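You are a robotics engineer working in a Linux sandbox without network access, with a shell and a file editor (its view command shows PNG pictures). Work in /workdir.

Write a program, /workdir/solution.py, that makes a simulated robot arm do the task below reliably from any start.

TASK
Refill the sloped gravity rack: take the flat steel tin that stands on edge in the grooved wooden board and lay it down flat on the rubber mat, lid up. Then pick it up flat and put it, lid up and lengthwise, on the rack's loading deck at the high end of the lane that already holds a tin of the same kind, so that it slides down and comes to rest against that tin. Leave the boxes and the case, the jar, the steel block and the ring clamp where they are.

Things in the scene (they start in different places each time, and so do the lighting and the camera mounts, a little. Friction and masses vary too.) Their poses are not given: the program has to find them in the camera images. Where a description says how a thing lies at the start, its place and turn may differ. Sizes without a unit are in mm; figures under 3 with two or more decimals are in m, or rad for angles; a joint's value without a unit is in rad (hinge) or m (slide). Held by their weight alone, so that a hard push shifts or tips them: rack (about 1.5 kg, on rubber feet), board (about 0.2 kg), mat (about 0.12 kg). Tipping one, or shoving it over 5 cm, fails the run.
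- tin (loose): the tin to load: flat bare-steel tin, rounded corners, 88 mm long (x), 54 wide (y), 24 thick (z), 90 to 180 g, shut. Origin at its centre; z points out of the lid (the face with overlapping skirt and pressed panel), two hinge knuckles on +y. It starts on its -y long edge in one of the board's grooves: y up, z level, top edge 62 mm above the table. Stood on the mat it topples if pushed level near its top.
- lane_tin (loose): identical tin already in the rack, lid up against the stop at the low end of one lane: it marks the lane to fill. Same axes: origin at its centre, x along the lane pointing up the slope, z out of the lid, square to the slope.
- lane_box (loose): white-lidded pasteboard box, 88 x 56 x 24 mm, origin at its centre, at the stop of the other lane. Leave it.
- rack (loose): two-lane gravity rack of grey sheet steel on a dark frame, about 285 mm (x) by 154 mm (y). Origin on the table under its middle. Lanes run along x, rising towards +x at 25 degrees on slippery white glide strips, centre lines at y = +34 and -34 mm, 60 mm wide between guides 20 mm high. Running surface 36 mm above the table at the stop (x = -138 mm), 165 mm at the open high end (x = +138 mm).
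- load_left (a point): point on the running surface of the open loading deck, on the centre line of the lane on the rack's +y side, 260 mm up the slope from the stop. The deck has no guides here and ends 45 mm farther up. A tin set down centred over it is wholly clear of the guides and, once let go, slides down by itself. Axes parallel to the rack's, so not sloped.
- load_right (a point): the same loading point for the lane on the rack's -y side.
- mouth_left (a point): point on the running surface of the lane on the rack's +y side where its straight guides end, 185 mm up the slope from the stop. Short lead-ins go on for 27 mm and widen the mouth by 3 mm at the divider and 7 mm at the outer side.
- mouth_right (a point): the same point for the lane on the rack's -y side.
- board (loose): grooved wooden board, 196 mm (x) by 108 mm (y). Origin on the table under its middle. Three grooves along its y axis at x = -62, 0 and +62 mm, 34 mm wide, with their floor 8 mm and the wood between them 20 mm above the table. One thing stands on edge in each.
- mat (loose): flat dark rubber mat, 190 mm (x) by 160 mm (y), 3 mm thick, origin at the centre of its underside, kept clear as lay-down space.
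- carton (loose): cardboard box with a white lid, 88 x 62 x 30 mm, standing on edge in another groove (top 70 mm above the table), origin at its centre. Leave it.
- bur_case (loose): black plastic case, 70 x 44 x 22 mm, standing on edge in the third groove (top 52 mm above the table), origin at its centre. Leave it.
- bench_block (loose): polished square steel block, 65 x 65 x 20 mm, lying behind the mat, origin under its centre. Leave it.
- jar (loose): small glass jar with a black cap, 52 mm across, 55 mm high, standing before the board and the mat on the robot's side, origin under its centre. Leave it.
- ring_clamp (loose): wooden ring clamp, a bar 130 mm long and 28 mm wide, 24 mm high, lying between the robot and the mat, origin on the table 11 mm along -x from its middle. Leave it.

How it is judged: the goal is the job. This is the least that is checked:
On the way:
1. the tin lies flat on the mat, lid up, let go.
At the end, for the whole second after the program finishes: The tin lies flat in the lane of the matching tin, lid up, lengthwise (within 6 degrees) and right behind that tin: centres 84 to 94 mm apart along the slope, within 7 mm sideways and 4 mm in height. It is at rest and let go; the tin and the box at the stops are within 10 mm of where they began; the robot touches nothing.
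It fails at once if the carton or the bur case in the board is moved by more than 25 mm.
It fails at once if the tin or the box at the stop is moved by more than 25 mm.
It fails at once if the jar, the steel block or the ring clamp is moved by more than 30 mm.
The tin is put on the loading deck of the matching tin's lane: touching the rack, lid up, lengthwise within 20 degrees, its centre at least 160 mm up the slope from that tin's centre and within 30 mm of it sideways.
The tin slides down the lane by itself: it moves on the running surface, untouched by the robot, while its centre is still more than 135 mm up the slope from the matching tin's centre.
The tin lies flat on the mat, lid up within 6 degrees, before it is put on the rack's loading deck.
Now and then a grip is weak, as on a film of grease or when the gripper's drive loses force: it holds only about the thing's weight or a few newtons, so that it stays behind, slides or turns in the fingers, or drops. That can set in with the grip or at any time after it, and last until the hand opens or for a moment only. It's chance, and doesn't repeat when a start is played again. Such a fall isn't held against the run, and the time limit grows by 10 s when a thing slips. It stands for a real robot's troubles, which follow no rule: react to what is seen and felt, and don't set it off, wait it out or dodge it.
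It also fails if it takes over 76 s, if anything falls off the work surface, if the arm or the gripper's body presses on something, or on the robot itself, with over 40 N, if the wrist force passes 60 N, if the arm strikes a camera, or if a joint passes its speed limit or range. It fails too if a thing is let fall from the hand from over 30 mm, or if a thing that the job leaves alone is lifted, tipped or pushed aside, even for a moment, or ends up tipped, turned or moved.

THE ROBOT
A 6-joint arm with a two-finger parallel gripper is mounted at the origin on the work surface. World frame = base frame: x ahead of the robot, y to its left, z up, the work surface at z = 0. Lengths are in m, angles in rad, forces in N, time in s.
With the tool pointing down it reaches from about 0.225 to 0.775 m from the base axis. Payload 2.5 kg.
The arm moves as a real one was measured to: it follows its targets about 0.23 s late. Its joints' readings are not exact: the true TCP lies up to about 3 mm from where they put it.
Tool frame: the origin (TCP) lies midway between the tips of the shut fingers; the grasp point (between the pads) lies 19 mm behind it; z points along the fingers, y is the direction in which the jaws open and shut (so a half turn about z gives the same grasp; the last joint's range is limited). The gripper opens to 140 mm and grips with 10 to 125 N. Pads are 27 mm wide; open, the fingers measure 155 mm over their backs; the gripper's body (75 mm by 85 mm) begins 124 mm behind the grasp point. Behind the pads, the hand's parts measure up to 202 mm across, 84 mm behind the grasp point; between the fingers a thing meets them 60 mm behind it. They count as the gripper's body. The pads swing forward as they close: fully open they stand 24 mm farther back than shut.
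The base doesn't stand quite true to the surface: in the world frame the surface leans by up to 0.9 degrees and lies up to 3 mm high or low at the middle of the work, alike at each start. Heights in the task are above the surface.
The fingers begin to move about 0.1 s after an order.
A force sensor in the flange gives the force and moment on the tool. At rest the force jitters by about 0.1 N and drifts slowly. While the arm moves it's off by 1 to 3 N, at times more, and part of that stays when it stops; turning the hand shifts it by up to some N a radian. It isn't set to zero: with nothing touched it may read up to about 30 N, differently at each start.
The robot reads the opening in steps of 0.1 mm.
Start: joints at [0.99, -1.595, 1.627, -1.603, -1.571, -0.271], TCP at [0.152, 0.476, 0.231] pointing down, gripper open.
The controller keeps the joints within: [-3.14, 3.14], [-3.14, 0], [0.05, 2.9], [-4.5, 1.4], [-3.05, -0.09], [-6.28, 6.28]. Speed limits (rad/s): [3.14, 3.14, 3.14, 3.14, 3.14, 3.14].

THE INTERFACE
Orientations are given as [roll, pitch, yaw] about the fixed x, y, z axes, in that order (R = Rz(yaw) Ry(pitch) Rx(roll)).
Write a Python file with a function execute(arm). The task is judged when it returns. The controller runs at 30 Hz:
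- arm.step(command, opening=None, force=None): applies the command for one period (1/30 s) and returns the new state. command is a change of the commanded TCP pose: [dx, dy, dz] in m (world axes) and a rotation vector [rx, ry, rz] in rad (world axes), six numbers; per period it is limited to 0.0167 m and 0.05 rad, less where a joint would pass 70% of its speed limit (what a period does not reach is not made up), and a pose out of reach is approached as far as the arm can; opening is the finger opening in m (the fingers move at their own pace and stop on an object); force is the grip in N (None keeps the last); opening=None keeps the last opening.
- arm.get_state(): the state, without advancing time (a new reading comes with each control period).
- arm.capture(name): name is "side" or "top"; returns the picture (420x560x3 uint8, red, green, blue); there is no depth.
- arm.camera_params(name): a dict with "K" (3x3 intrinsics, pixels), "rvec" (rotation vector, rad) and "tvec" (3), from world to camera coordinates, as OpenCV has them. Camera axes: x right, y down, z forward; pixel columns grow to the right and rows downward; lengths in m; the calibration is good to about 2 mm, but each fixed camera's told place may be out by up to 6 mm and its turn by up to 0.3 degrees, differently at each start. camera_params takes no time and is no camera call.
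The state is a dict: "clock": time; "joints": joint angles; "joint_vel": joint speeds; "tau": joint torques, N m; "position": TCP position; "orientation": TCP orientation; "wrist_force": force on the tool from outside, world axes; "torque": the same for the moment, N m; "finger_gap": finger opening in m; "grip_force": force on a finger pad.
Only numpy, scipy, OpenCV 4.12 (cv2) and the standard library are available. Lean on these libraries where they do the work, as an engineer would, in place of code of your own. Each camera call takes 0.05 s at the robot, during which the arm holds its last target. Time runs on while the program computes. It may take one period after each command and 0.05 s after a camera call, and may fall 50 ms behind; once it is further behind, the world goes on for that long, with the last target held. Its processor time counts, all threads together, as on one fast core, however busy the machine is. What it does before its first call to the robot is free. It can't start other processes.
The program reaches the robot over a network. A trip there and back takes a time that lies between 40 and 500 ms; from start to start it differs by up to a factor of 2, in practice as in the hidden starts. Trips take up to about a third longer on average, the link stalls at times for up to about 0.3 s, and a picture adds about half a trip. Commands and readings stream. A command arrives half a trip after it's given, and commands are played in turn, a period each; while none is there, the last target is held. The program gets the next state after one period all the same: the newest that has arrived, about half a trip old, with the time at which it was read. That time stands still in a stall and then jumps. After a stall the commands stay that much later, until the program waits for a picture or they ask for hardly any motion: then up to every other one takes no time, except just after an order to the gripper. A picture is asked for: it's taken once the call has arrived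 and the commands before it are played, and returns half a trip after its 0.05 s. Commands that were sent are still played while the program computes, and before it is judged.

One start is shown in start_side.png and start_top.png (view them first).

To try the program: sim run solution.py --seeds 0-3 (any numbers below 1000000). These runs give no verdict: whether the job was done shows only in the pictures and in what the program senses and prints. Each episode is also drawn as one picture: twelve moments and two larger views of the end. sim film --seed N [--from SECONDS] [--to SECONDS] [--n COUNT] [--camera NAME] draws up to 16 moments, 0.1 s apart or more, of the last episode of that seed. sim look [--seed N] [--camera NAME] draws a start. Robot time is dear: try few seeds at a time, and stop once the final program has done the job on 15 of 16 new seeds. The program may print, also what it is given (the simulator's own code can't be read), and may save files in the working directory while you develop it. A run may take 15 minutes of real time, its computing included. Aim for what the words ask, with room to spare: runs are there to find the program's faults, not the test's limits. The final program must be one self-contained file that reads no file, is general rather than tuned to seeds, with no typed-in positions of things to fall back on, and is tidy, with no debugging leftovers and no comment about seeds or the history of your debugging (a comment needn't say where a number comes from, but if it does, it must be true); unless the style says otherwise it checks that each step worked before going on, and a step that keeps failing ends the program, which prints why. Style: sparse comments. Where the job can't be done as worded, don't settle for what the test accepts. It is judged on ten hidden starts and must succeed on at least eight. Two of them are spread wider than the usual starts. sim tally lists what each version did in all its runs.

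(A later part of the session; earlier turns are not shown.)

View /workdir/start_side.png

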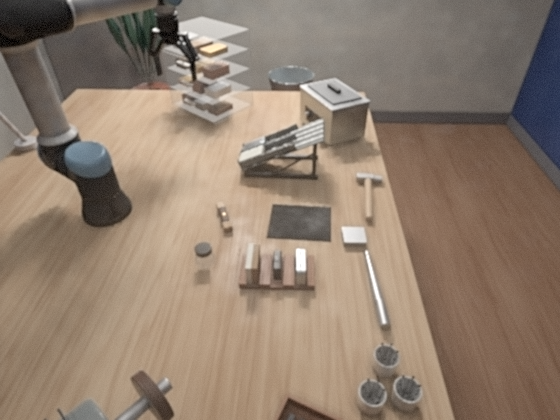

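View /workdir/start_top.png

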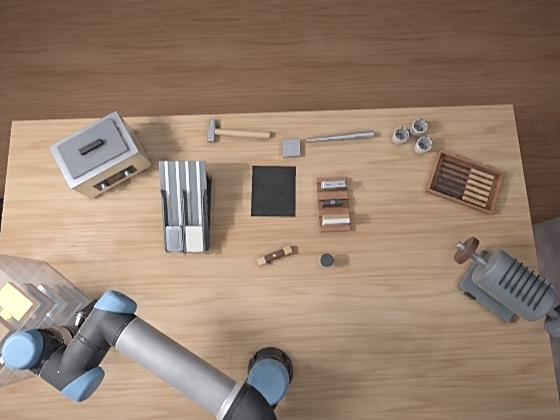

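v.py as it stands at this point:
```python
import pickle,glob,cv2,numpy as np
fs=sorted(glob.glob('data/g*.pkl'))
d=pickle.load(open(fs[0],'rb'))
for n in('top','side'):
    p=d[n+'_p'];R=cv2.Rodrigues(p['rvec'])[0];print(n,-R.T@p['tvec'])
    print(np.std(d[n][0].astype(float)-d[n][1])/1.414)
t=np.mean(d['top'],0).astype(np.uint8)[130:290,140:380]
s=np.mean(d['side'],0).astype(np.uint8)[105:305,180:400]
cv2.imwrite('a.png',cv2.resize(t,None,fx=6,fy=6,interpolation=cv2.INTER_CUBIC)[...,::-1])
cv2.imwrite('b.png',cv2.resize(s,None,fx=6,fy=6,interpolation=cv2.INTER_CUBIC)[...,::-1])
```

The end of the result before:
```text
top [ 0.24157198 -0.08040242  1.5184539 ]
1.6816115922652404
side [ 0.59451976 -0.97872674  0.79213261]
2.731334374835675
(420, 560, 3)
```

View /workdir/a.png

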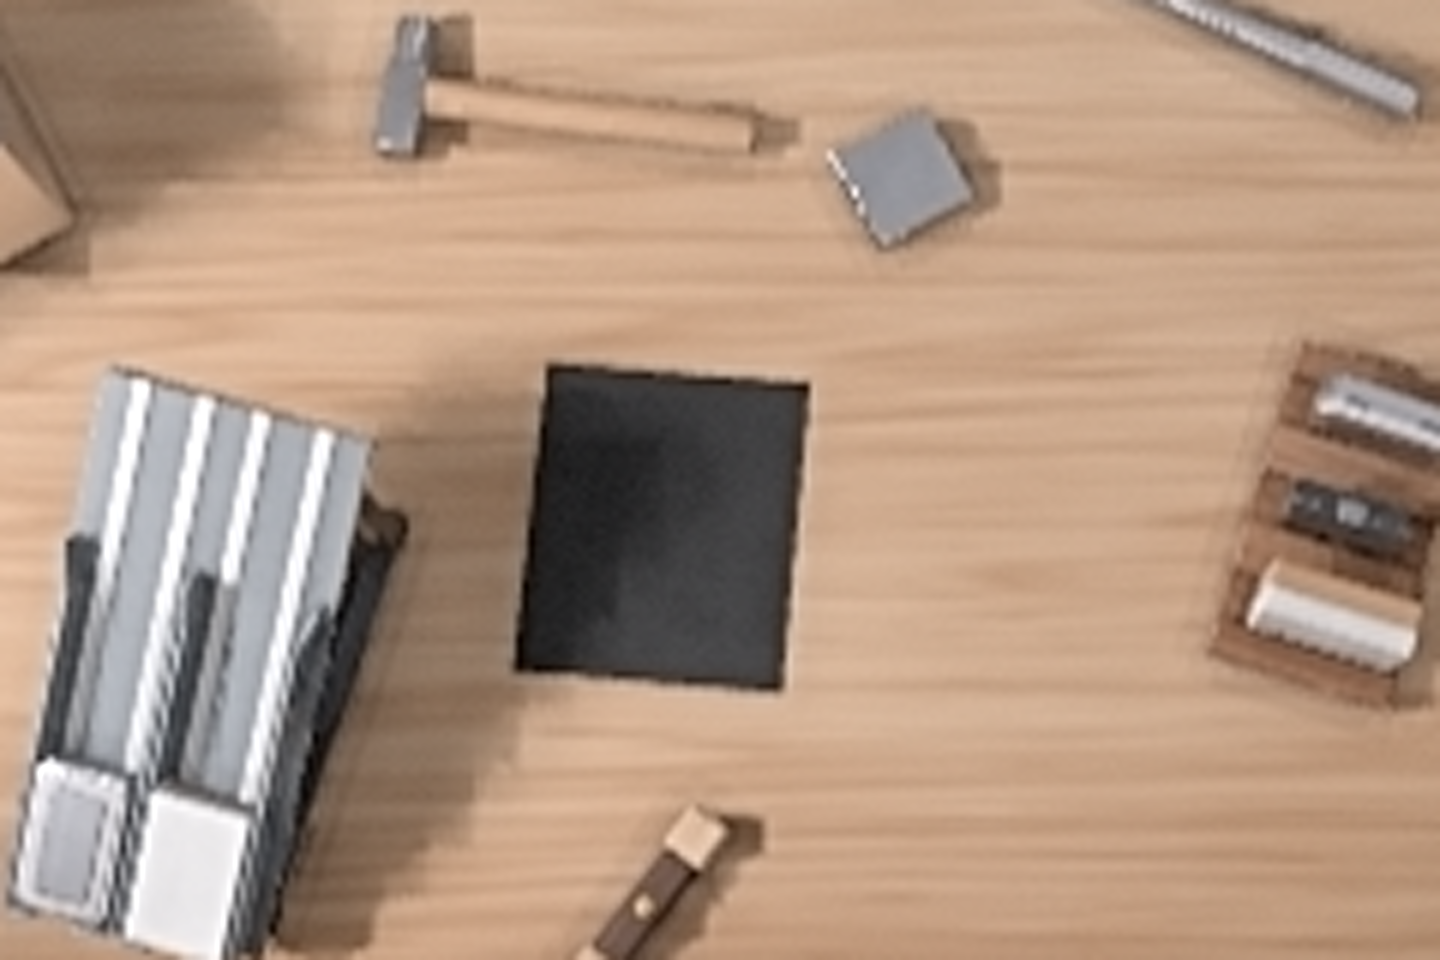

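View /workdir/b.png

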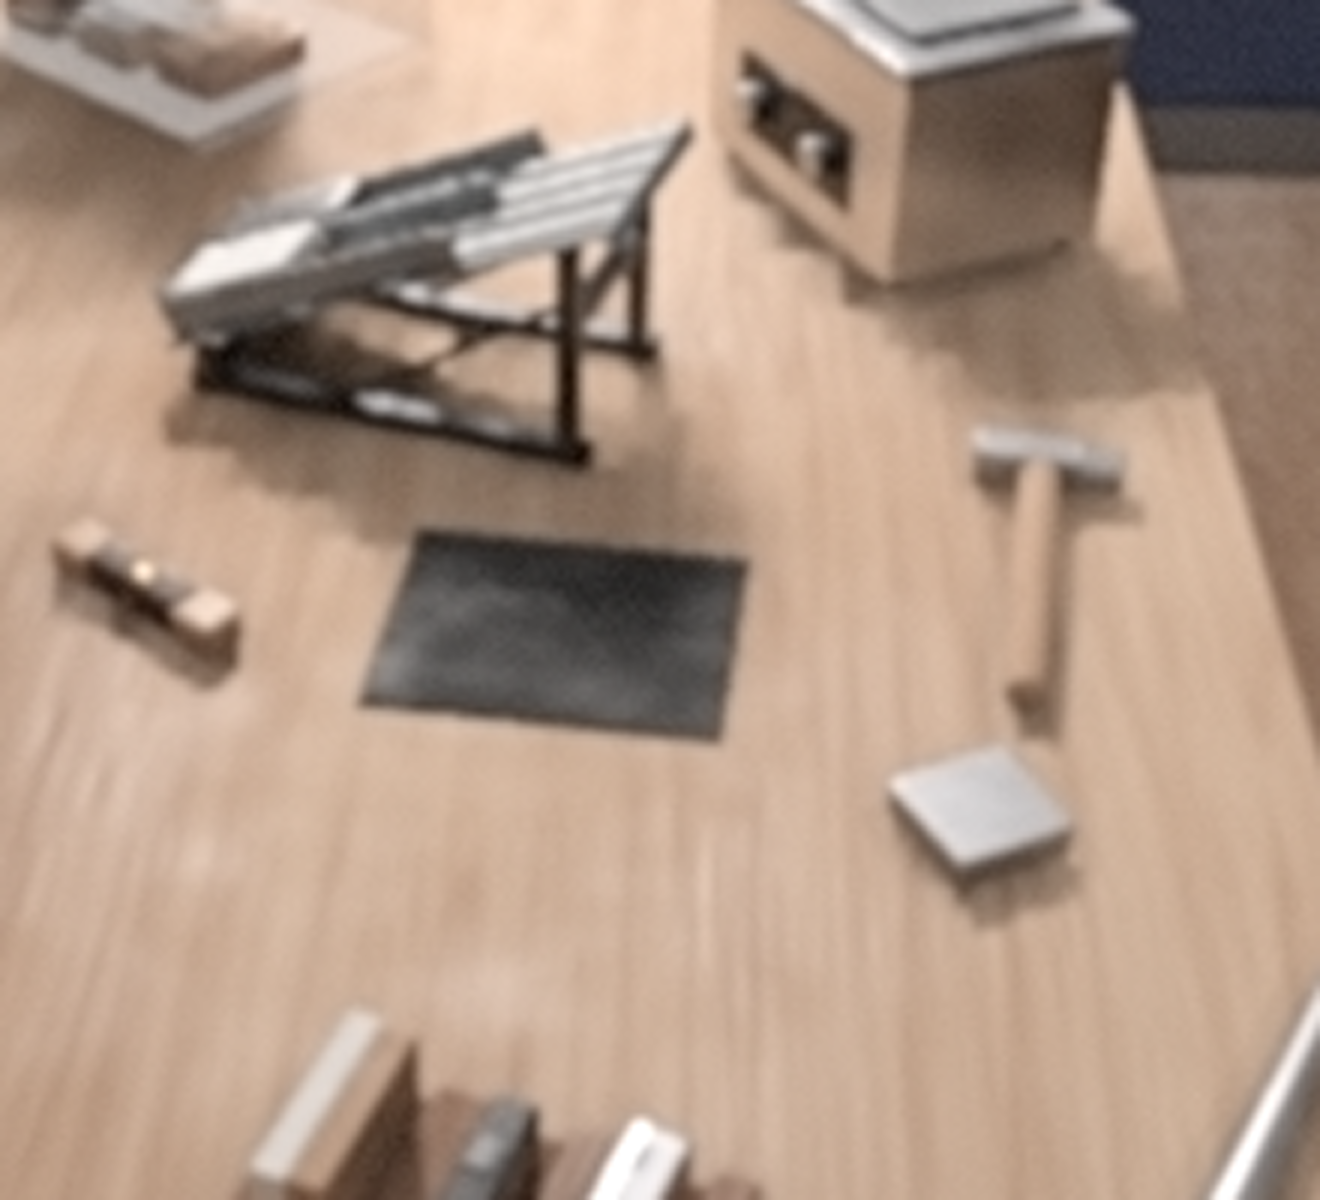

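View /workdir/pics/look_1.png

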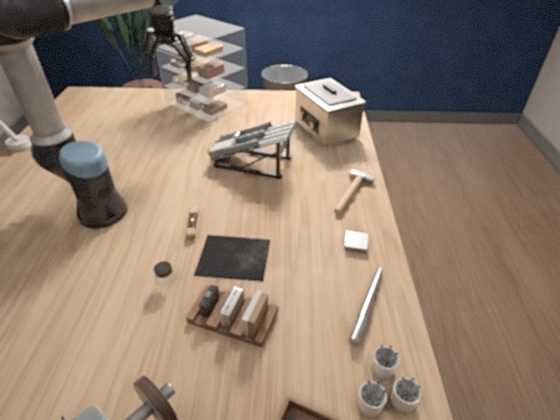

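```bash
cd /workdir; rm data/*; cat > grab.py <<'E'
import numpy as np, pickle, time, os
def execute(arm):
    d={'state':arm.get_state()}
    for n in ('top','side'):
        d[n+'_p']=arm.camera_params(n)
        d[n]=[arm.capture(n) for i in range(4)]
    k='%08d'%(abs(d['top_p']['tvec'][0])*1e8)
    print('KEY',k,arm.get_state()['clock'])
    pickle.dump(d,open('/workdir/data/k%s.pkl'%k,'wb'))
E
cat > ren.py <<'E'
import sys,re,os
for s,k in re.findall(r'seed (\d+):.*?KEY (\d+)',open(sys.argv[1]).read(),re.S):
    os.rename(f'data/k{k}.pkl',f'data/s{int(s):03d}.pkl')
E
sim run grab.py --seeds 0-19 > g.log; grep KEY g.log | xargs; python3 ren.py g.log
cat > v.py <<'E'
import pickle,glob,cv2,numpy as np
fs=sorted(glob.glob('data/s*.pkl'))
def ortho(img,p,z,x0,x1,y0,y1,res):
    X,Y=np.meshgrid(np.arange(x1,x0,-res),np.arange(y1,y0,-res),indexing='ij')
    P=np.stack([X,Y,np.full_like(X,z)],-1)@cv2.Rodrigues(p['rvec'])[0].T+p['tvec']
    u=P@p['K'].T;u=(u[...,:2]/u[...,2:]).astype(np.float32)
    return cv2.remap(img,u[...,0],u[...,1],cv2.INTER_CUBIC)
o=[]
for f in fs:
    d=pickle.load(open(f,'rb'))
    o.append(ortho(np.mean(d['top'],0).astype(np.uint8),d['top_p'],0,0.25,0.9,-.5,.5,0.0025))
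cv2.imwrite('a.png',np.vstack([np.hstack(o[i:i+4]) for i in range(0,20,4)])[...,::-1])
E
python3 v.py
```

View /workdir/a.png

```text
KEY 06174525 1.2417 KEY 03672645 1.35 KEY 02989632 1.45 KEY 08959839 1.525 KEY 09345642 1.7667 KEY 02409493 1.4917 KEY 08886379 1.775 KEY 09855398 1.4667 KEY 04195391 1.6167 KEY 04279677 1.3 KEY 08990321 1.7833 KEY 07554374 1.175 KEY 03619232 1.5 KEY 05801731 1.325 KEY 08168159 1.1583 KEY 06424255 1.1333 KEY 09569472 1.6333 KEY 05680164 1.325 KEY 10341564 1.575 KEY 05999972 1.5417
```

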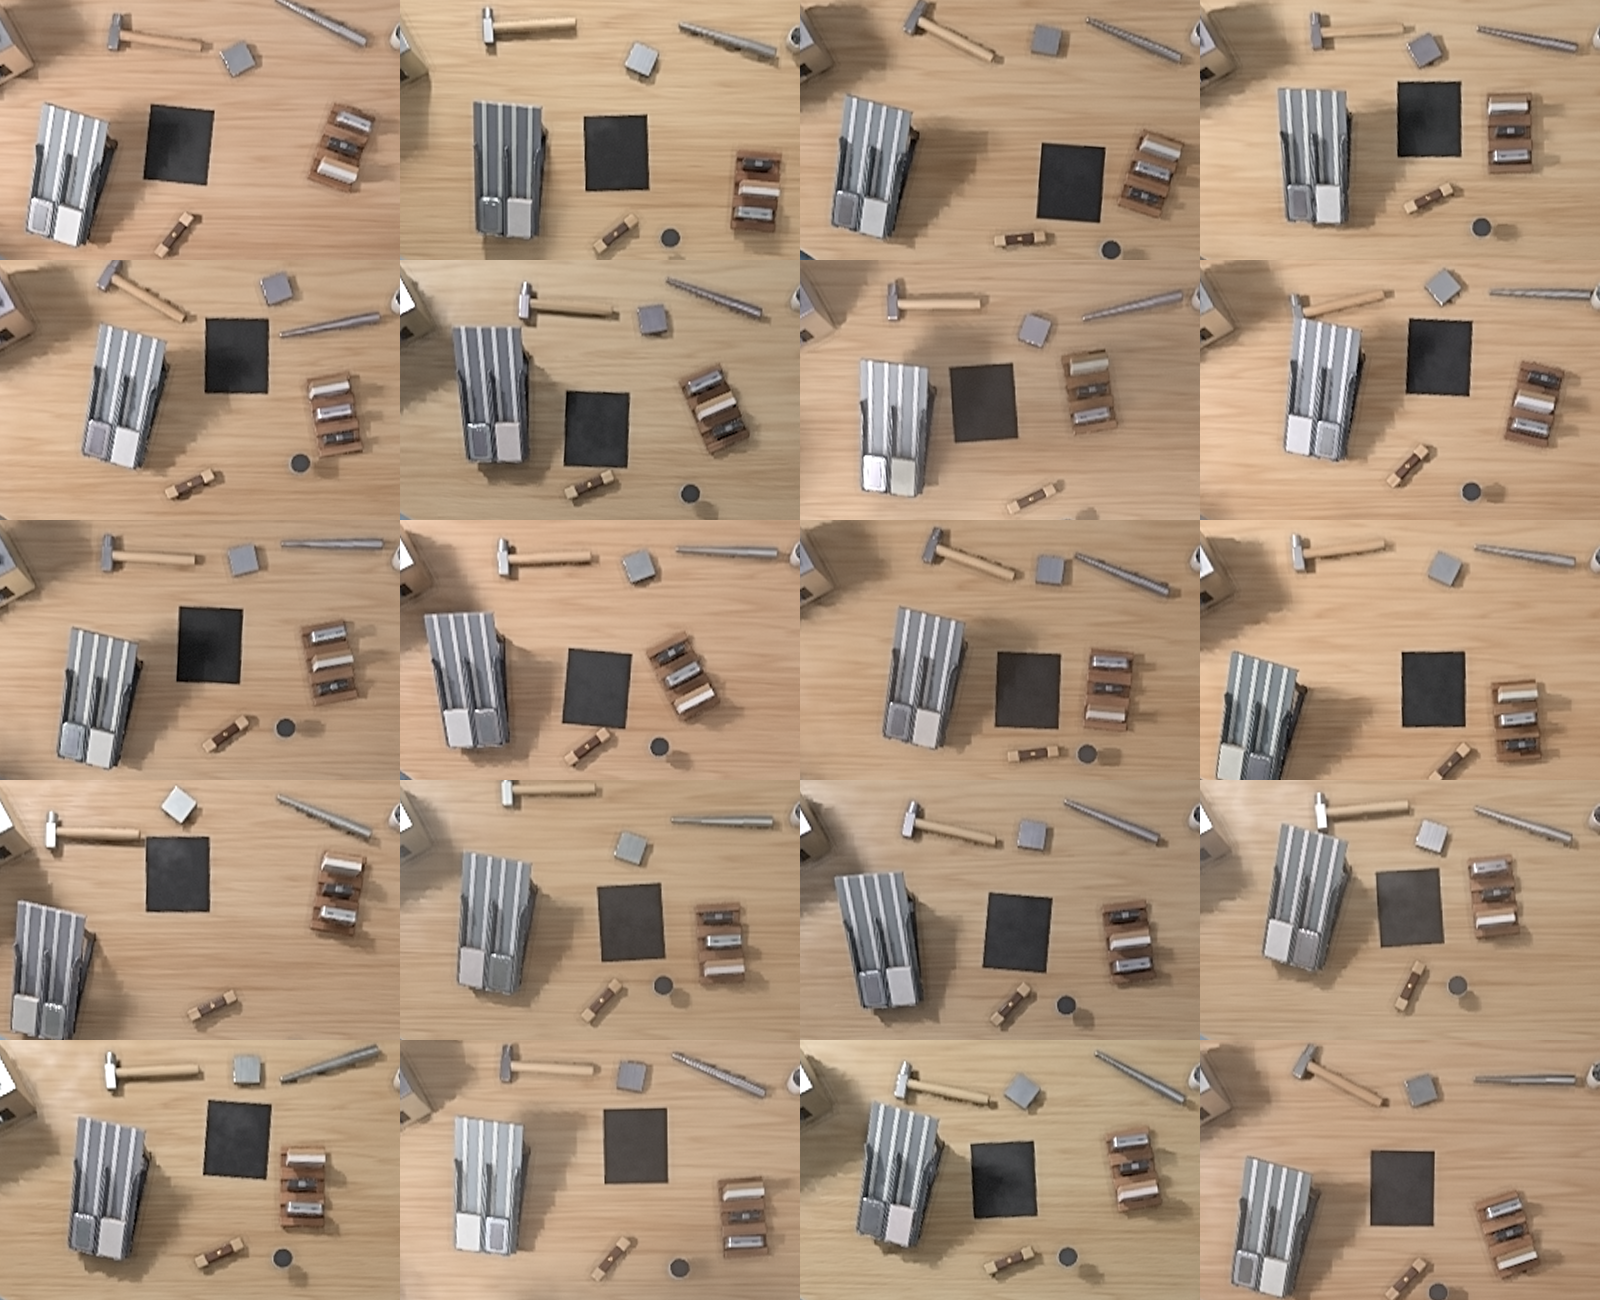

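```bash
cd /workdir; cat > v2.py <<'E'
import pickle,glob,cv2,numpy as np
fs=sorted(glob.glob('data/s*.pkl'))
B=[(343,147),(757,190),(1150,173),(1510,133),(335,414),(715,408),(1090,392),(1535,403),(330,662),(683,676),(1108,690),(1517,720),(340,892),(720,942),(1130,942),(1494,895),(303,1186),(742,1217),(1132,1168),(1508,1233)]
o=[];o2=[]
for f,b in zip(fs,B):
    d=pickle.load(open(f,'rb'))
    P=np.array([.9-(b[1]%260)*.0025,.5-(b[0]%400)*.0025,0.025])
    for n,L,h,k in(('top',o,32,5),('side',o2,45,320/90)):
        p=d[n+'_p'];u=cv2.projectPoints(P[None],p['rvec'],p['tvec'],p['K'],None)[0].ravel().astype(int)
        im=np.mean(d[n],0).astype(np.uint8)[u[1]-h:u[1]+h,u[0]-h:u[0]+h]
        L.append(cv2.resize(im,(320,320),interpolation=cv2.INTER_CUBIC))
for n,L in(('a',o),('b',o2)):
    cv2.imwrite(n+'.png',np.vstack([np.hstack(L[i:i+5]) for i in range(0,20,5)])[...,::-1])
E
python3 v2.py
```

View /workdir/a.png

View /workdir/b.png

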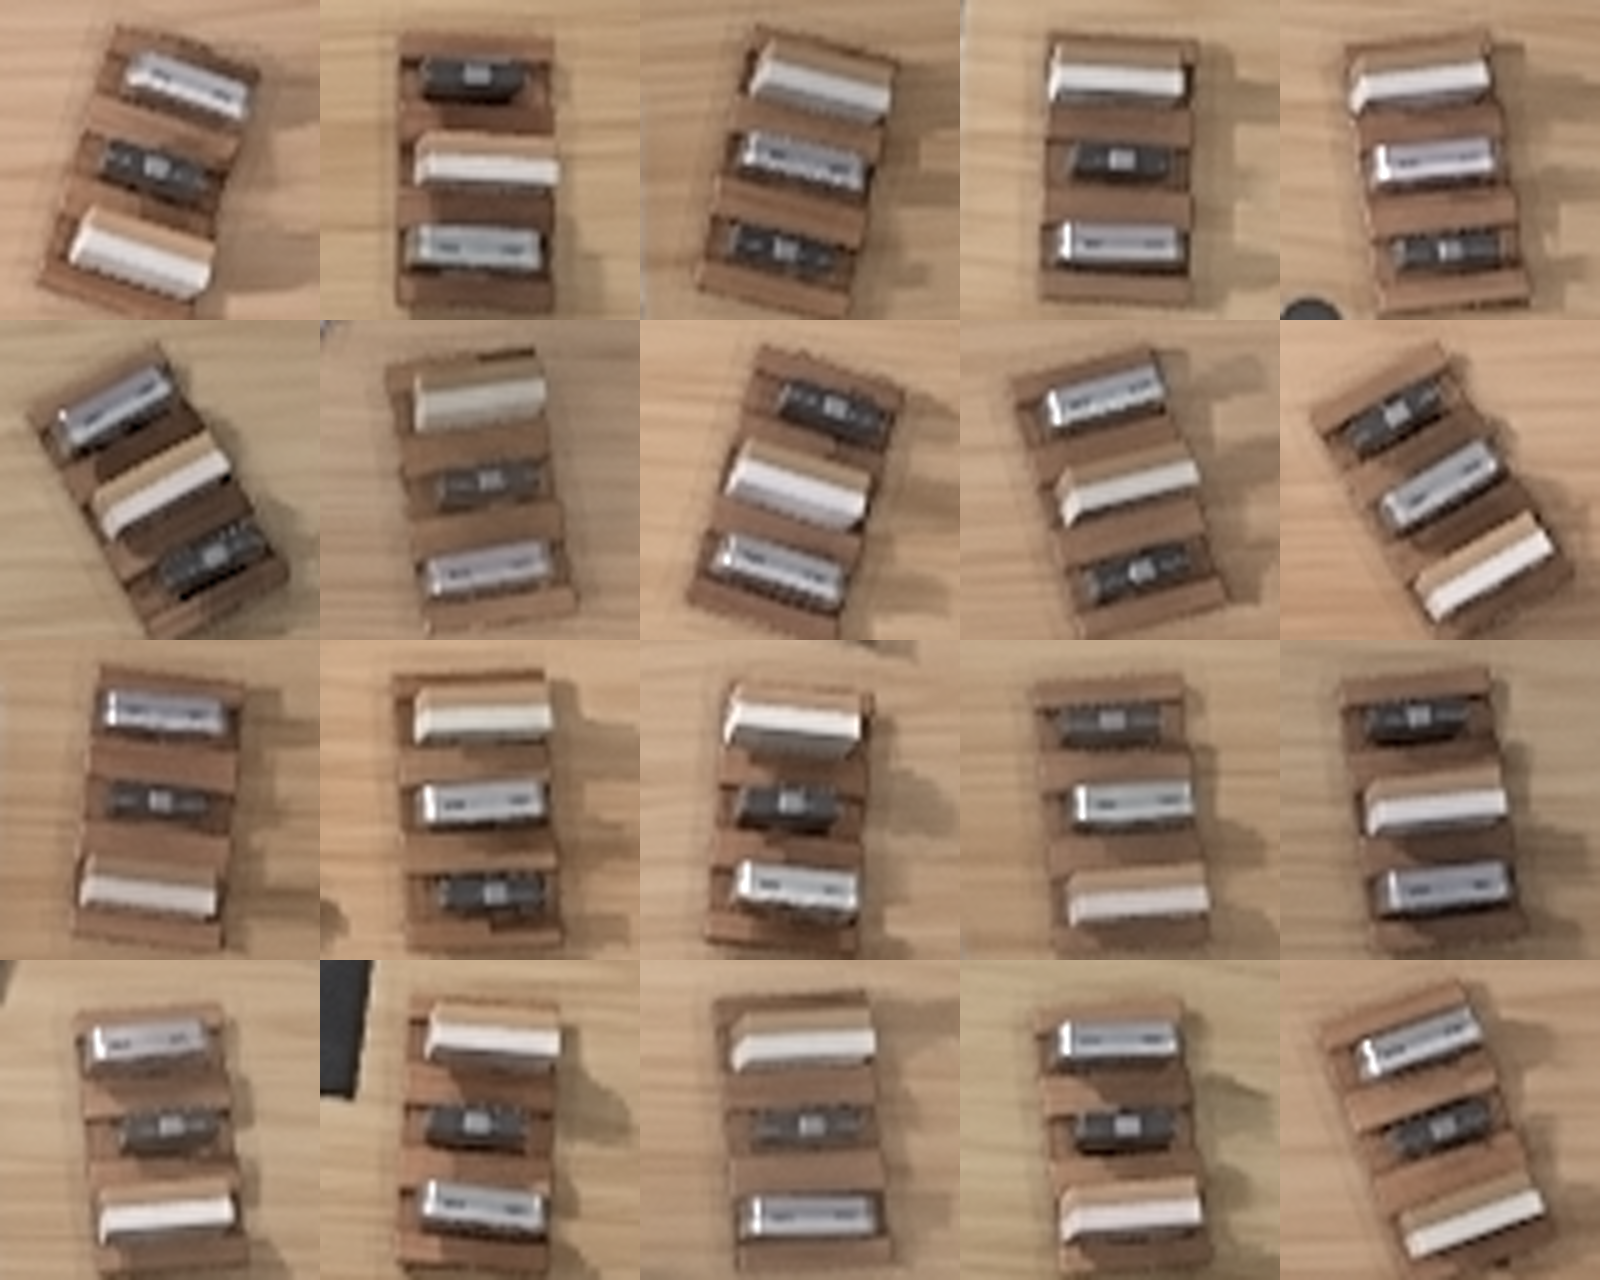

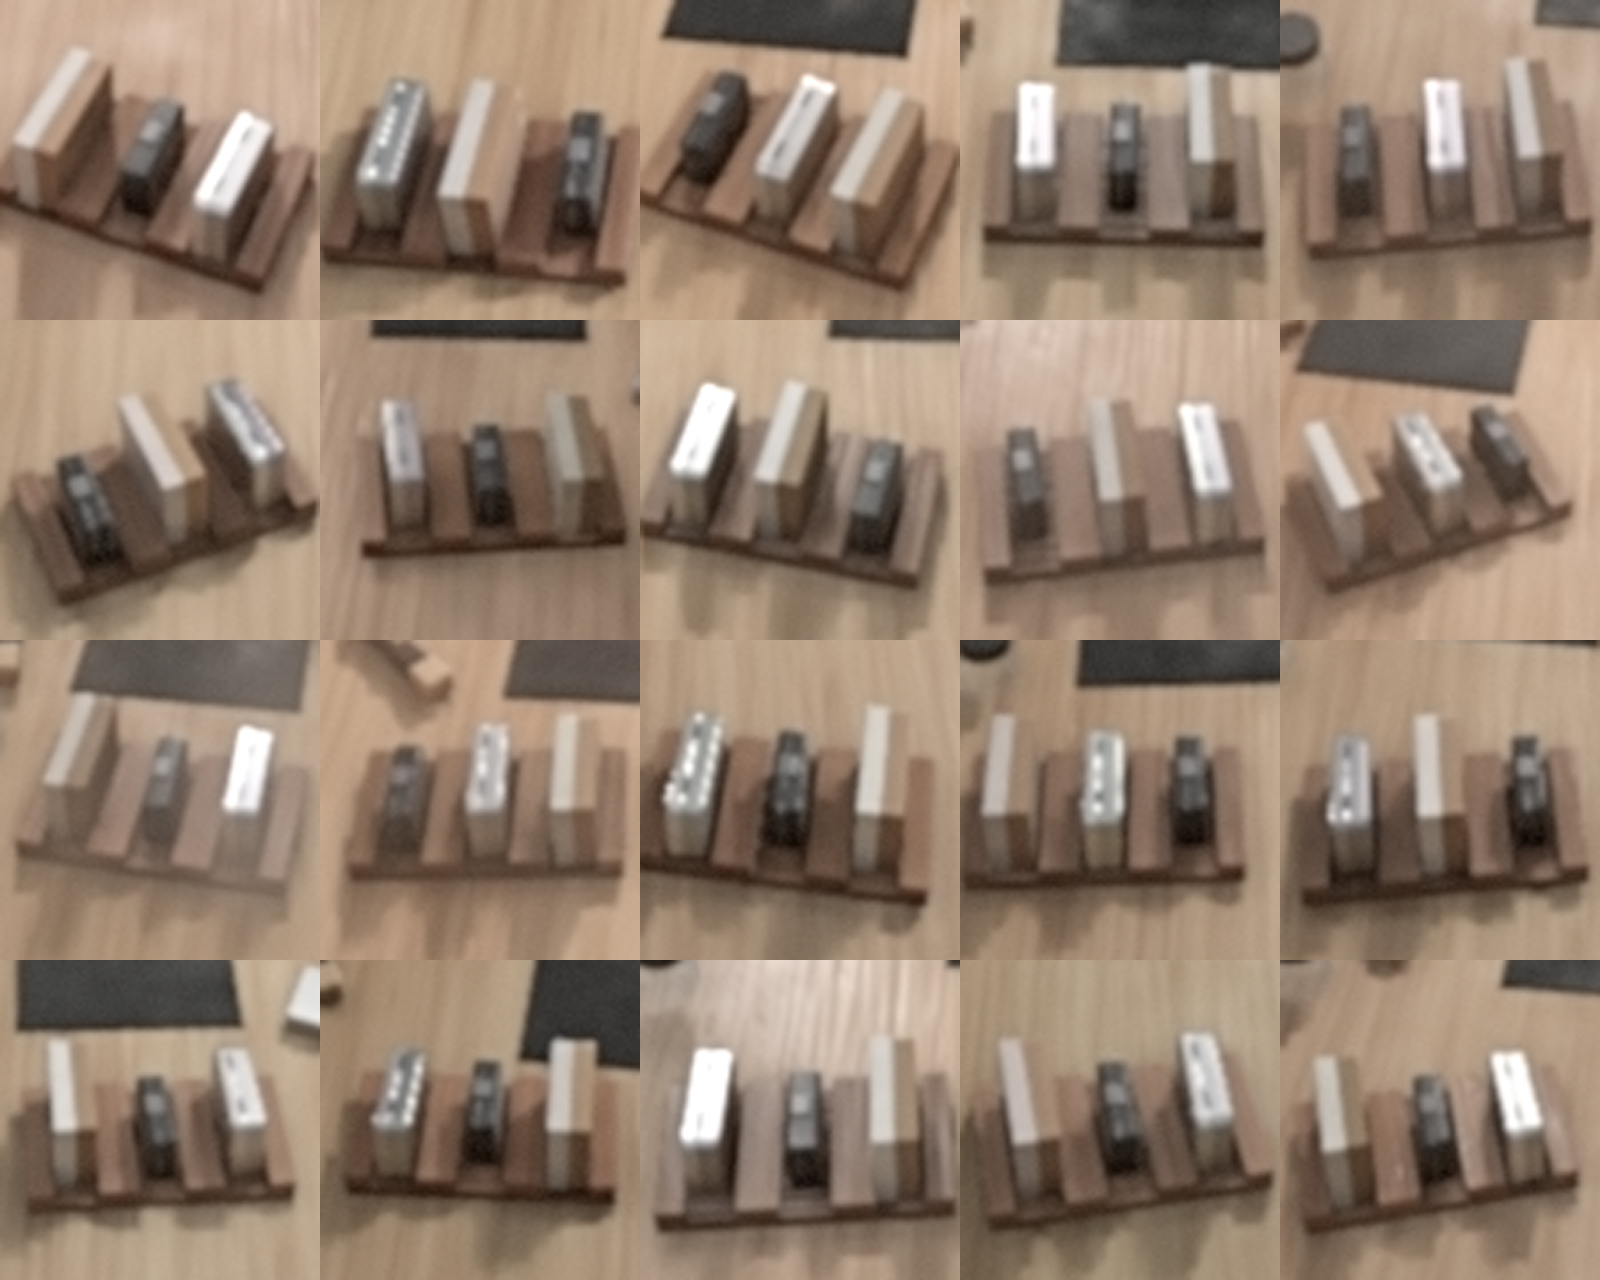

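```bash
cd /workdir; cat > k.py <<'E'
import numpy as np
from scipy.spatial.transform import Rotation as Ro
q=[0.9897,-1.5945,1.6272,-1.6035,-1.5708,-0.271308]
for d,a in(([.089159,0,0,.10915,.09465,.0823],[0,-.425,-.39225,0,0,0]),([.1625,0,0,.1333,.0997,.0996],[0,-.425,-.3922,0,0,0]),([.163,0,0,.134,.1,.1],[0,-.425,-.392,0,0,0])):
    T=np.diag([-1.,-1,1,1])
    for t,D,A,al in zip(q,d,a,np.array([1,0,0,1,-1,0])*np.pi/2):
        c,s,ca,sa=np.cos(t),np.sin(t),np.cos(al),np.sin(al)
        T=T@np.array([[c,-s*ca,s*sa,A*c],[s,c*ca,-c*sa,A*s],[0,sa,ca,D],[0,0,0,1]])
    print(T[:3,3]-[0.15243055, 0.47620729, 0.23119886],Ro.from_matrix(T[:3,:3]).as_euler('xyz'))
E
python3 k.py
```

```text
[ 0.01797015 -0.01790445  0.18771681] [-3.14159010e+00 -4.52323254e-06 -3.09788327e-01]
[ 0.0005289  -0.00046819  0.24375946] [-3.14159010e+00 -4.52323254e-06 -3.09788327e-01]
[-1.24434136e-06 -2.56578303e-07  2.43866001e-01] [-3.14159010e+00 -4.52323254e-06 -3.09788327e-01]
```

```bash
cd /workdir; cat > base.py <<'E'
import numpy as np, cv2, pickle
from scipy.spatial.transform import Rotation as Rot
def tool(yaw,tilt): return Rot.from_euler('xyz',[np.pi,-tilt,yaw])
class A:
    def __init__(s,arm):
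        s.arm=arm;st=arm.get_state();s.p=st['position'].copy();s.R=Rot.from_euler('xyz',st['orientation']);s.log=[];s.pics=[]
    def step(s,p,R,**k):
        st=s.arm.step(np.r_[p-s.p,(R*s.R.inv()).as_rotvec()],**k);s.p=p;s.R=R;s.log.append((p,R.as_rotvec(),st));return st
    def move(s,p,R=None,v=.3,w=1.):
        p=np.array(p,float);R=s.R if R is None else R
        p0,R0=s.p,s.R;r=(R*R0.inv()).as_rotvec()
        n=int(max(np.linalg.norm(p-p0)/v,np.linalg.norm(r)/w,.2)*1.57*30)
        for i in range(1,n+1):
            u=.5-.5*np.cos(np.pi*i/n);s.step(p0+u*(p-p0),Rot.from_rotvec(u*r)*R0)
    def wait(s,t,**k):
        for i in range(int(t*30)): st=s.step(s.p,s.R,**k);k={}
        return st
    def snap(s,tag,n=2):
        d={c:[s.arm.capture(c) for i in range(n)] for c in('top','side')}
        st=s.wait(.04);d['state']=st;d['tag']=tag
        for c in('top','side'): d[c+'_p']=s.arm.camera_params(c)
        s.pics.append(d);print(tag,st['clock'],np.round((st['position']-s.p)*1e3,2),np.round(st['joints'],2),st['finger_gap'],st['grip_force'],np.round(st['wrist_force'],2))
    def save(s,n): pickle.dump((s.pics,s.log),open('/workdir/data/'+n,'wb'))
E
cp base.py e1.py; cat >> e1.py <<'E'
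def execute(arm):
    a=A(arm);r=np.radians
    a.wait(.1,opening=0.0)
    a.move([.45,.1,.3],tool(0,r(20)))
    a.move([.6,-.2,.12],tool(0,r(50)));a.wait(.6);a.snap('closed')
    a.wait(1.2,opening=.125);a.snap('open')
    t=np.array([.583,-.371,.04]);R=tool(r(-17),r(42));z=R.apply([0,0,1])
    a.move(t+[0,0,.09],R);a.wait(.5);a.snap('above')
    a.move(t+[0,0,.003],R,v=.1);a.wait(.5);a.snap('at')
    a.wait(1.2,opening=.06,force=40);a.snap('grip',1)
    a.move(t+[0,0,.1],R,v=.15);a.wait(.5);a.snap('lift')
    a.move([.55,-.6,.42],tool(r(90),r(0)));a.wait(.5);a.snap('show near face')
    a.move([.55,-.6,.42],tool(r(0),r(42)));a.wait(.5);a.snap('show end')
    a.move([.55,-.6,.42],tool(r(-90),r(75)));a.wait(.5);a.snap('show far face')
    a.save('e1.pkl')
E
sim run e1.py --seeds 0; cat > v3.py <<'E'
import pickle,cv2,numpy as np,sys
pics,log=pickle.load(open('data/'+sys.argv[1],'rb'))
o=[]
for d in pics:
    c=[]
    for n,h in(('top',32),('side',45)):
        p=d[n+'_p'];u=cv2.projectPoints(d['state']['position'][None],p['rvec'],p['tvec'],p['K'],None)[0].ravel()
        im=cv2.getRectSubPix(np.mean(d[n],0).astype(np.uint8),(2*h+1,2*h+1),tuple(np.round(u)))
        c.append(cv2.resize(im,(360,360),interpolation=cv2.INTER_CUBIC))
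    o.append(np.vstack(c))
while len(o)%5:o.append(o[0]*0)
cv2.imwrite('a.png',np.vstack([np.hstack(o[i:i+5]) for i in range(0,len(o),5)])[...,::-1])
E
python3 v3.py e1.pkl
```

View /workdir/a.png

```text
seed 0: ran (29.52 s, 0.06 s of it while the program computed)
  peaks (forces smoothed over 0.04 s; joint_speed as a share of its limit): {'wrist_N': 5.63, 'joint_speed': 0.66}
  printed:
    closed 5.8417 [ 0.    0.01 -0.  ] [-0.89 -1.47  2.36 -3.11 -0.94 -0.67] 0.0 0.0 [ 6.73  3.   -8.51]
    open 7.7083 [ 0.    0.01 -0.  ] [-0.89 -1.47  2.36 -3.11 -0.94 -0.67] 0.125048 0.0 [ 6.3   3.17 -8.5 ]
    above 9.8583 [ 0.    0.   -0.01] [-0.98 -1.4   2.1  -2.88 -1.13 -0.55] 0.125048 0.0 [ 6.72  1.78 -9.23]
    at 12.3583 [-0.   -0.   -0.01] [-0.98 -1.22  2.18 -3.14 -1.13 -0.55] 0.125048 0.0 [ 7.66  1.82 -9.38]
    grip 13.9167 [ 0.29 -0.17  0.61] [-0.98 -1.22  2.18 -3.14 -1.13 -0.55] 0.085144 44.130707640360924 [ 7.84  2.09 -5.58]
    lift 16.0833 [-0.09  0.05 -0.23] [-0.98 -1.42  2.09 -2.85 -1.13 -0.55] 0.085144 43.85771817931527 [  7.25   1.2  -10.93]
    show near face 20.3417 [-35.9   50.49 -57.2 ] [-1.02 -0.74  0.05 -0.94 -1.51 -2.53] 0.085144 43.84918097879563 [  3.44   8.17 -13.87]
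    show end 24.375 [-35.94  50.49 -57.27] [-1.29 -1.34  1.31 -1.86 -0.93 -1.09] 0.085144 43.86700867620675 [  7.27   2.7  -10.59]
    show far face 28.1333 [-35.84  50.48 -57.28] [-0.62 -1.16  1.63 -3.1  -2.54  0.48] 0.085144 43.90877525769611 [ 3.21  0.69 -8.59]
seed 0 drawn, picture: /workdir/pics/film_23_0.png
1 run
```

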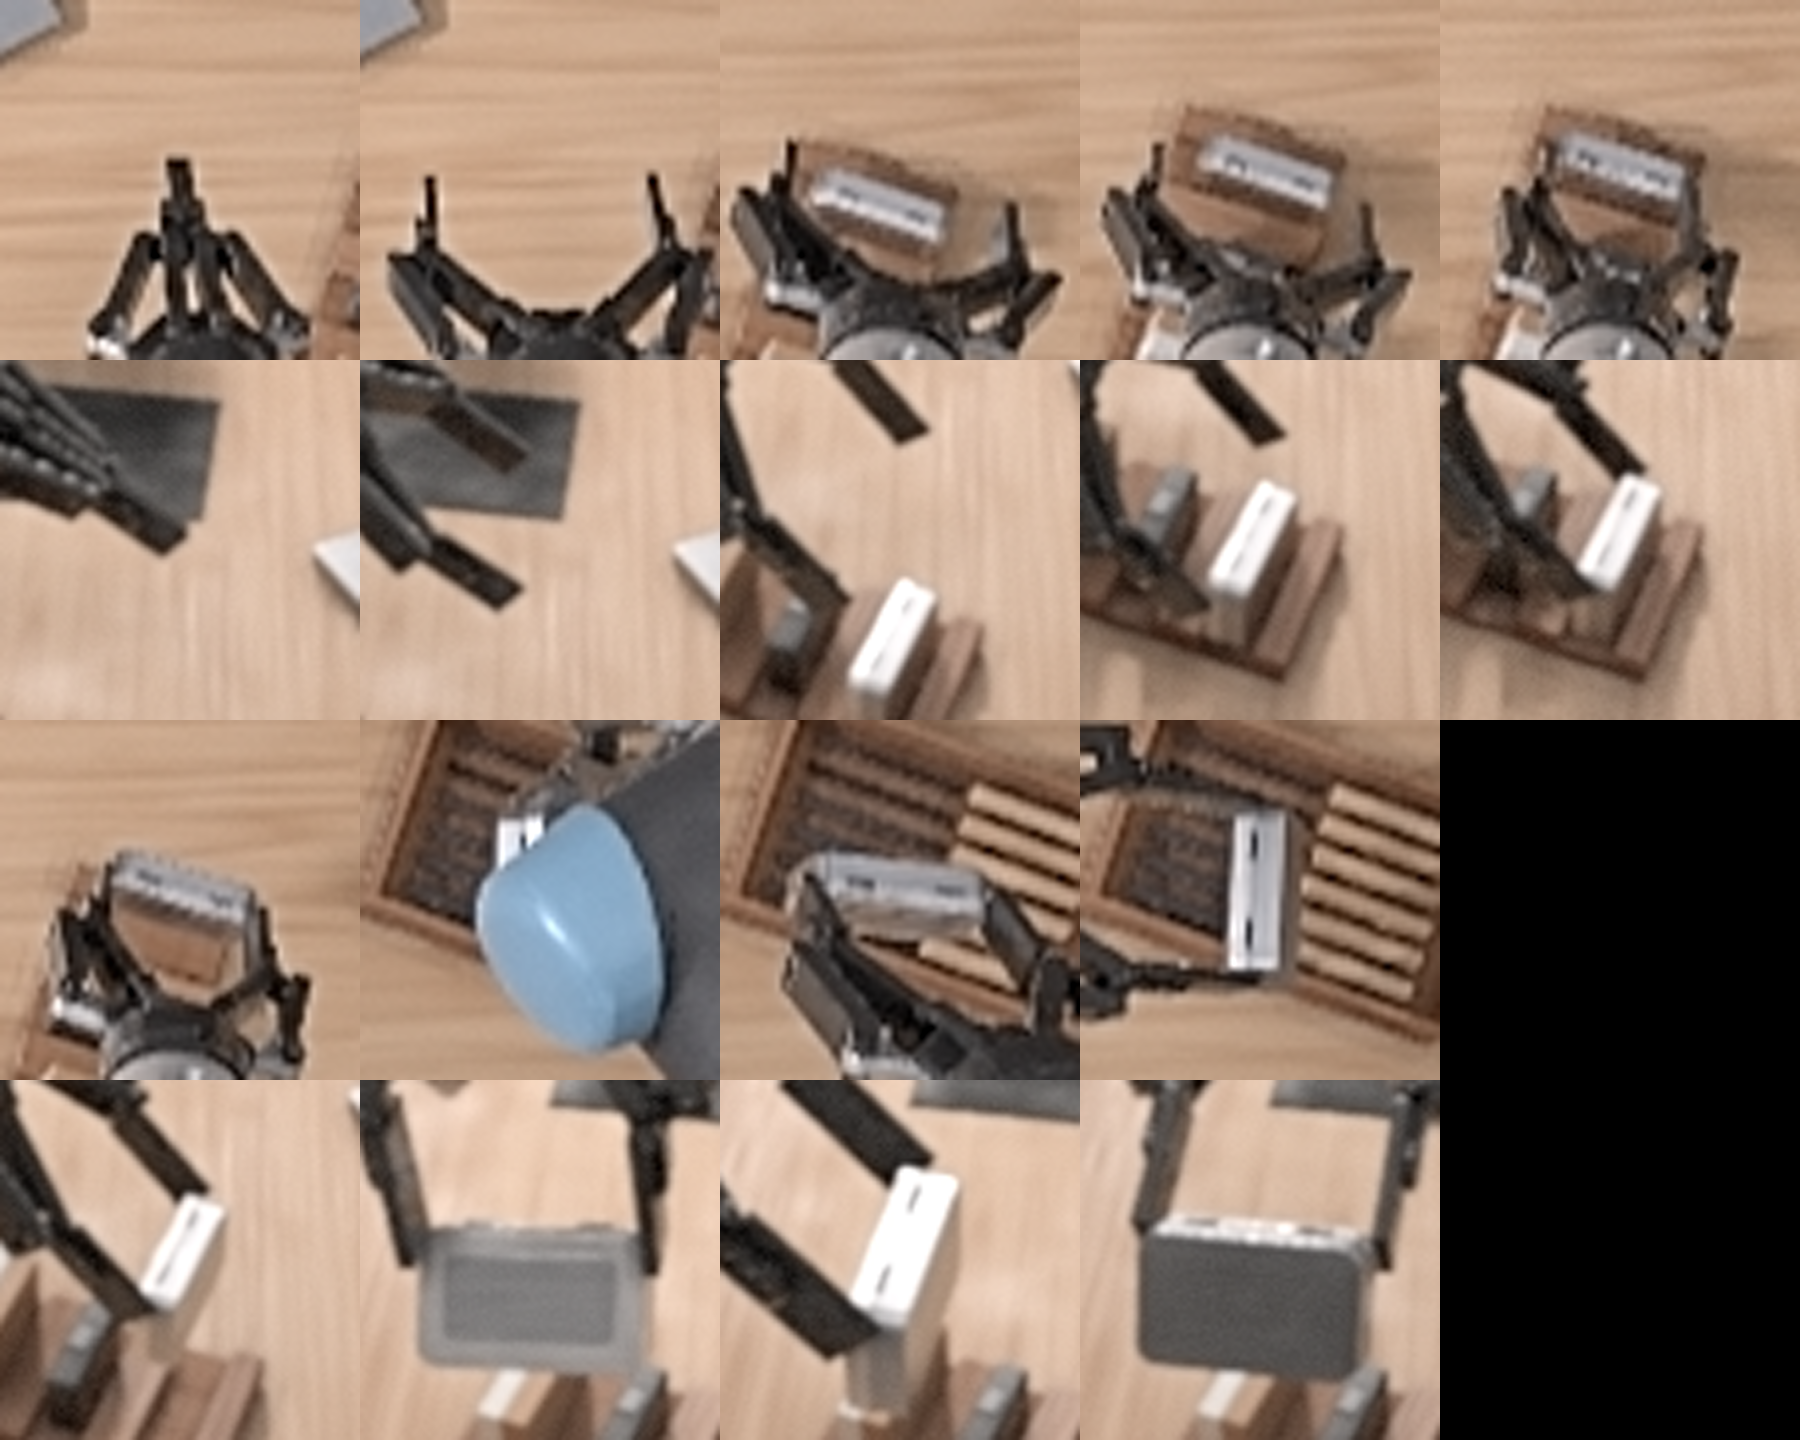

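View /workdir/pics/film_23_0.png

```bash
cd /workdir; cat > l.py <<'E'
import pickle,numpy as np
np.set_printoptions(precision=2,suppress=True,linewidth=200)
pics,log=pickle.load(open('data/e1.pkl','rb'))
for i,(p,r,s) in enumerate(log):
    t=s['clock']
    if i%3==0 and (t<1.5 or 10.8<t<16): print(i,t,p[2]*1e3//.1/10,s['position']*1e3,s['wrist_force'],s['torque'],s['finger_gap'],round(s['grip_force'],1))
E
python3 l.py
```

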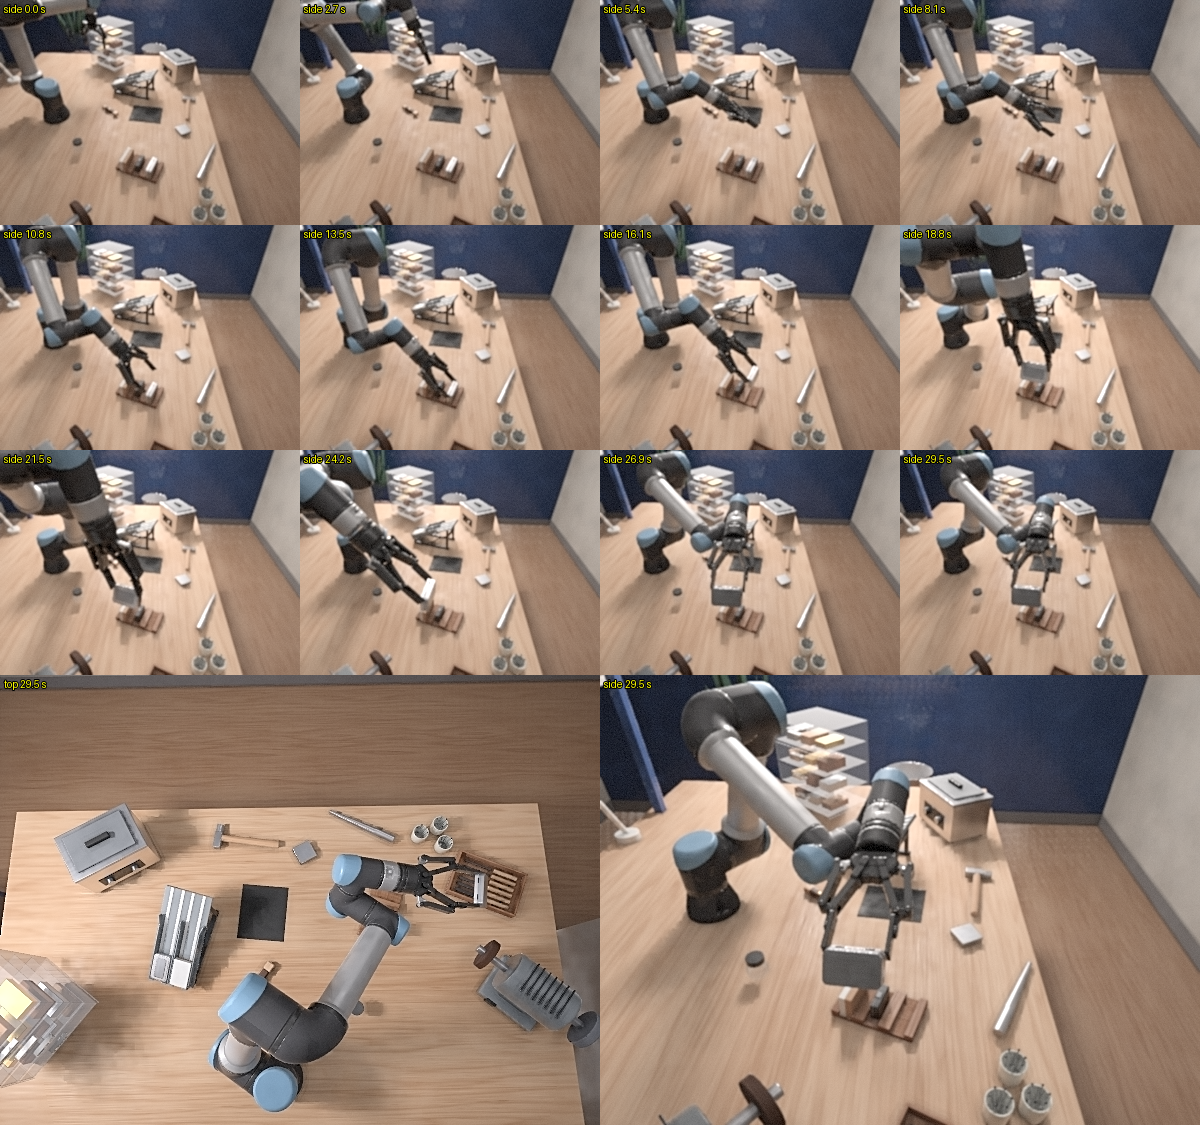

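```text
0 0.0 231.1 [152.43 476.21 231.2 ] [  4.21   7.6  -12.7 ] [ 0.19 -0.25 -0.08] 0.140012 0.0
3 0.1 231.2 [152.43 476.21 231.2 ] [  4.2    7.43 -12.61] [ 0.19 -0.24 -0.07] 0.140012 0.0
6 0.1917 231.6 [152.43 476.21 231.21] [  4.28   7.74 -12.98] [ 0.21 -0.25 -0.09] 0.130152 0.0
9 0.3 232.6 [152.59 476.02 231.22] [  3.77   7.57 -12.87] [ 0.22 -0.21 -0.08] 0.10312400000000001 0.0
12 0.3917 234.0 [153.43 474.94 231.4 ] [  3.44   7.78 -12.48] [ 0.23 -0.22 -0.07] 0.080156 0.0
15 0.5 236.0 [156.11 471.53 231.95] [  3.74   8.09 -13.13] [ 0.23 -0.2  -0.08] 0.053128 0.0
18 0.6 238.4 [160.61 465.98 233.05] [  3.4    8.04 -13.26] [ 0.24 -0.2  -0.08] 0.028072 0.0
21 0.7 241.2 [167.16 457.86 234.6 ] [  2.93   8.25 -13.02] [ 0.22 -0.17 -0.08] 0.003016 0.0
24 0.7917 244.4 [174.96 448.2  236.44] [  3.65   9.05 -13.3 ] [ 0.21 -0.15 -0.08] 0.0 0.0
27 0.9 247.9 [186.28 434.18 239.1 ] [  3.97   7.78 -13.18] [ 0.2  -0.14 -0.08] 0.0 0.0
30 1.0 251.7 [198.59 418.93 241.98] [  4.86   8.29 -13.63] [ 0.14 -0.11 -0.08] 0.0 0.0
33 1.1 255.7 [212.51 401.69 245.21] [  5.09   7.86 -13.06] [ 0.12 -0.08 -0.07] 0.0 0.0
36 1.2 259.9 [227.78 382.72 248.74] [  6.57   8.82 -13.23] [ 0.1  -0.07 -0.07] 0.0 0.0
39 1.3 264.1 [244.18 362.32 252.5 ] [  4.15   7.18 -12.58] [ 0.07 -0.   -0.06] 0.0 0.0
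42 1.4 268.4 [261.44 340.8  256.44] [  6.08   9.15 -13.03] [ 0.04  0.02 -0.06] 0.0 0.0
267 10.8917 53.4 [ 583.13 -371.18   79.37] [ 7.75  1.43 -8.65] [0.39 1.28 0.05] 0.125048 0.0
270 10.9917 47.7 [ 583.11 -371.17   69.98] [ 7.41  1.93 -9.65] [0.41 1.28 0.04] 0.125048 0.0
273 11.0917 44.2 [ 583.08 -371.13   61.52] [ 7.22  1.11 -9.34] [0.39 1.3  0.03] 0.125048 0.0
276 11.1917 43.0 [ 583.07 -371.12   54.49] [ 6.59  2.19 -9.68] [0.4  1.31 0.03] 0.125048 0.0
279 11.2917 43.0 [ 583.01 -371.04   49.13] [ 6.34  1.41 -9.56] [0.39 1.33 0.03] 0.125048 0.0
282 11.3917 43.0 [ 582.99 -371.01   45.88] [ 6.95  1.84 -9.08] [0.39 1.31 0.05] 0.125048 0.0
285 11.4917 43.0 [ 582.98 -371.     44.24] [ 6.99  2.   -9.61] [0.39 1.3  0.05] 0.125048 0.0
288 11.5833 43.0 [ 582.99 -370.99   43.56] [ 7.33  2.   -9.31] [0.39 1.28 0.05] 0.125048 0.0
291 11.6917 43.0 [ 582.99 -371.     43.22] [ 6.99  1.98 -8.77] [0.39 1.27 0.05] 0.125048 0.0
294 12.425 43.0 [ 583. -371.   43.] [ 7.71  2.23 -9.45] [0.4  1.28 0.04] 0.125048 0.0
297 12.525 43.0 [ 583. -371.   43.] [ 7.46  1.99 -9.22] [0.41 1.27 0.05] 0.125048 0.0
300 12.6167 43.0 [ 583.   -371.01   43.  ] [ 7.92  1.88 -9.12] [0.39 1.27 0.03] 0.106836 0.0
303 12.725 43.0 [ 583.32 -371.19   43.65] [ 7.97  2.41 -5.88] [0.26 0.36 0.04] 0.085144 44.2
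306 12.825 43.0 [ 583.29 -371.17   43.61] [ 8.12  2.16 -5.55] [0.26 0.41 0.04] 0.085144 44.1
309 12.925 43.0 [ 583.29 -371.17   43.61] [ 7.99  2.14 -5.59] [0.26 0.4  0.04] 0.085144 44.1
312 13.025 43.0 [ 583.29 -371.17   43.61] [ 8.06  1.86 -5.64] [0.25 0.4  0.05] 0.085144 44.1
315 13.125 43.0 [ 583.29 -371.17   43.61] [ 8.11  1.99 -5.52] [0.25 0.42 0.04] 0.085144 44.1
318 13.225 43.0 [ 583.29 -371.17   43.61] [ 7.86  1.79 -5.45] [0.27 0.41 0.05] 0.085144 44.1
321 13.325 43.0 [ 583.29 -371.17   43.61] [ 7.95  1.93 -5.71] [0.26 0.4  0.05] 0.085144 44.1
324 13.4167 43.0 [ 583.29 -371.17   43.61] [ 7.99  2.07 -5.55] [0.25 0.41 0.04] 0.085144 44.1
327 13.525 43.0 [ 583.29 -371.17   43.61] [ 8.23  1.82 -5.3 ] [0.26 0.42 0.05] 0.085144 44.1
330 13.95 43.2 [ 583.28 -371.18   43.61] [ 7.85  2.22 -5.48] [0.26 0.43 0.04] 0.085144 44.1
333 14.05 47.1 [ 583.29 -371.17   43.62] [ 7.76  2.2  -5.57] [0.26 0.41 0.04] 0.085144 44.1
336 14.15 55.4 [ 583.17 -371.1    43.69] [ 7.93  2.47 -8.44] [0.38 1.06 0.03] 0.085144 43.9
339 14.25 67.2 [ 582.86 -370.89   45.04] [  7.53   2.04 -10.71] [0.5  1.6  0.05] 0.085144 43.9
342 14.35 81.4 [ 582.86 -370.9    49.97] [  7.61   1.91 -11.25] [0.5  1.62 0.05] 0.085144 43.9
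345 14.45 96.5 [ 582.91 -370.98   58.32] [  7.09   1.85 -11.47] [0.48 1.61 0.05] 0.085144 43.9
348 14.55 111.2 [ 582.99 -371.09   69.61] [  7.2    1.74 -11.32] [0.49 1.63 0.04] 0.085144 43.9
351 14.65 123.9 [ 583.09 -371.21   82.91] [  7.2    1.64 -11.06] [0.48 1.57 0.06] 0.085144 43.9
354 14.7417 133.5 [ 583.15 -371.29   95.81] [  7.17   1.31 -10.89] [0.47 1.56 0.04] 0.085144 43.9
357 14.85 138.9 [ 583.19 -371.33  110.47] [  6.87   1.72 -10.98] [0.46 1.54 0.04] 0.085144 43.9
360 14.9417 139.9 [ 583.17 -371.3   121.22] [  6.81   1.44 -10.43] [0.47 1.52 0.05] 0.085144 43.9
363 15.05 139.9 [ 583.13 -371.21  130.68] [ 6.89  1.09 -9.2 ] [0.44 1.5  0.02] 0.085144 43.9
366 15.1417 139.9 [ 583.06 -371.13  135.37] [  6.12   2.06 -10.24] [0.46 1.54 0.04] 0.085144 43.9
369 15.25 139.9 [ 582.99 -371.03  138.  ] [  7.31   1.86 -10.09] [0.46 1.53 0.03] 0.085144 43.9
372 15.35 139.9 [ 582.95 -370.99  139.02] [  7.32   1.23 -10.46] [0.46 1.54 0.03] 0.085144 43.9
```

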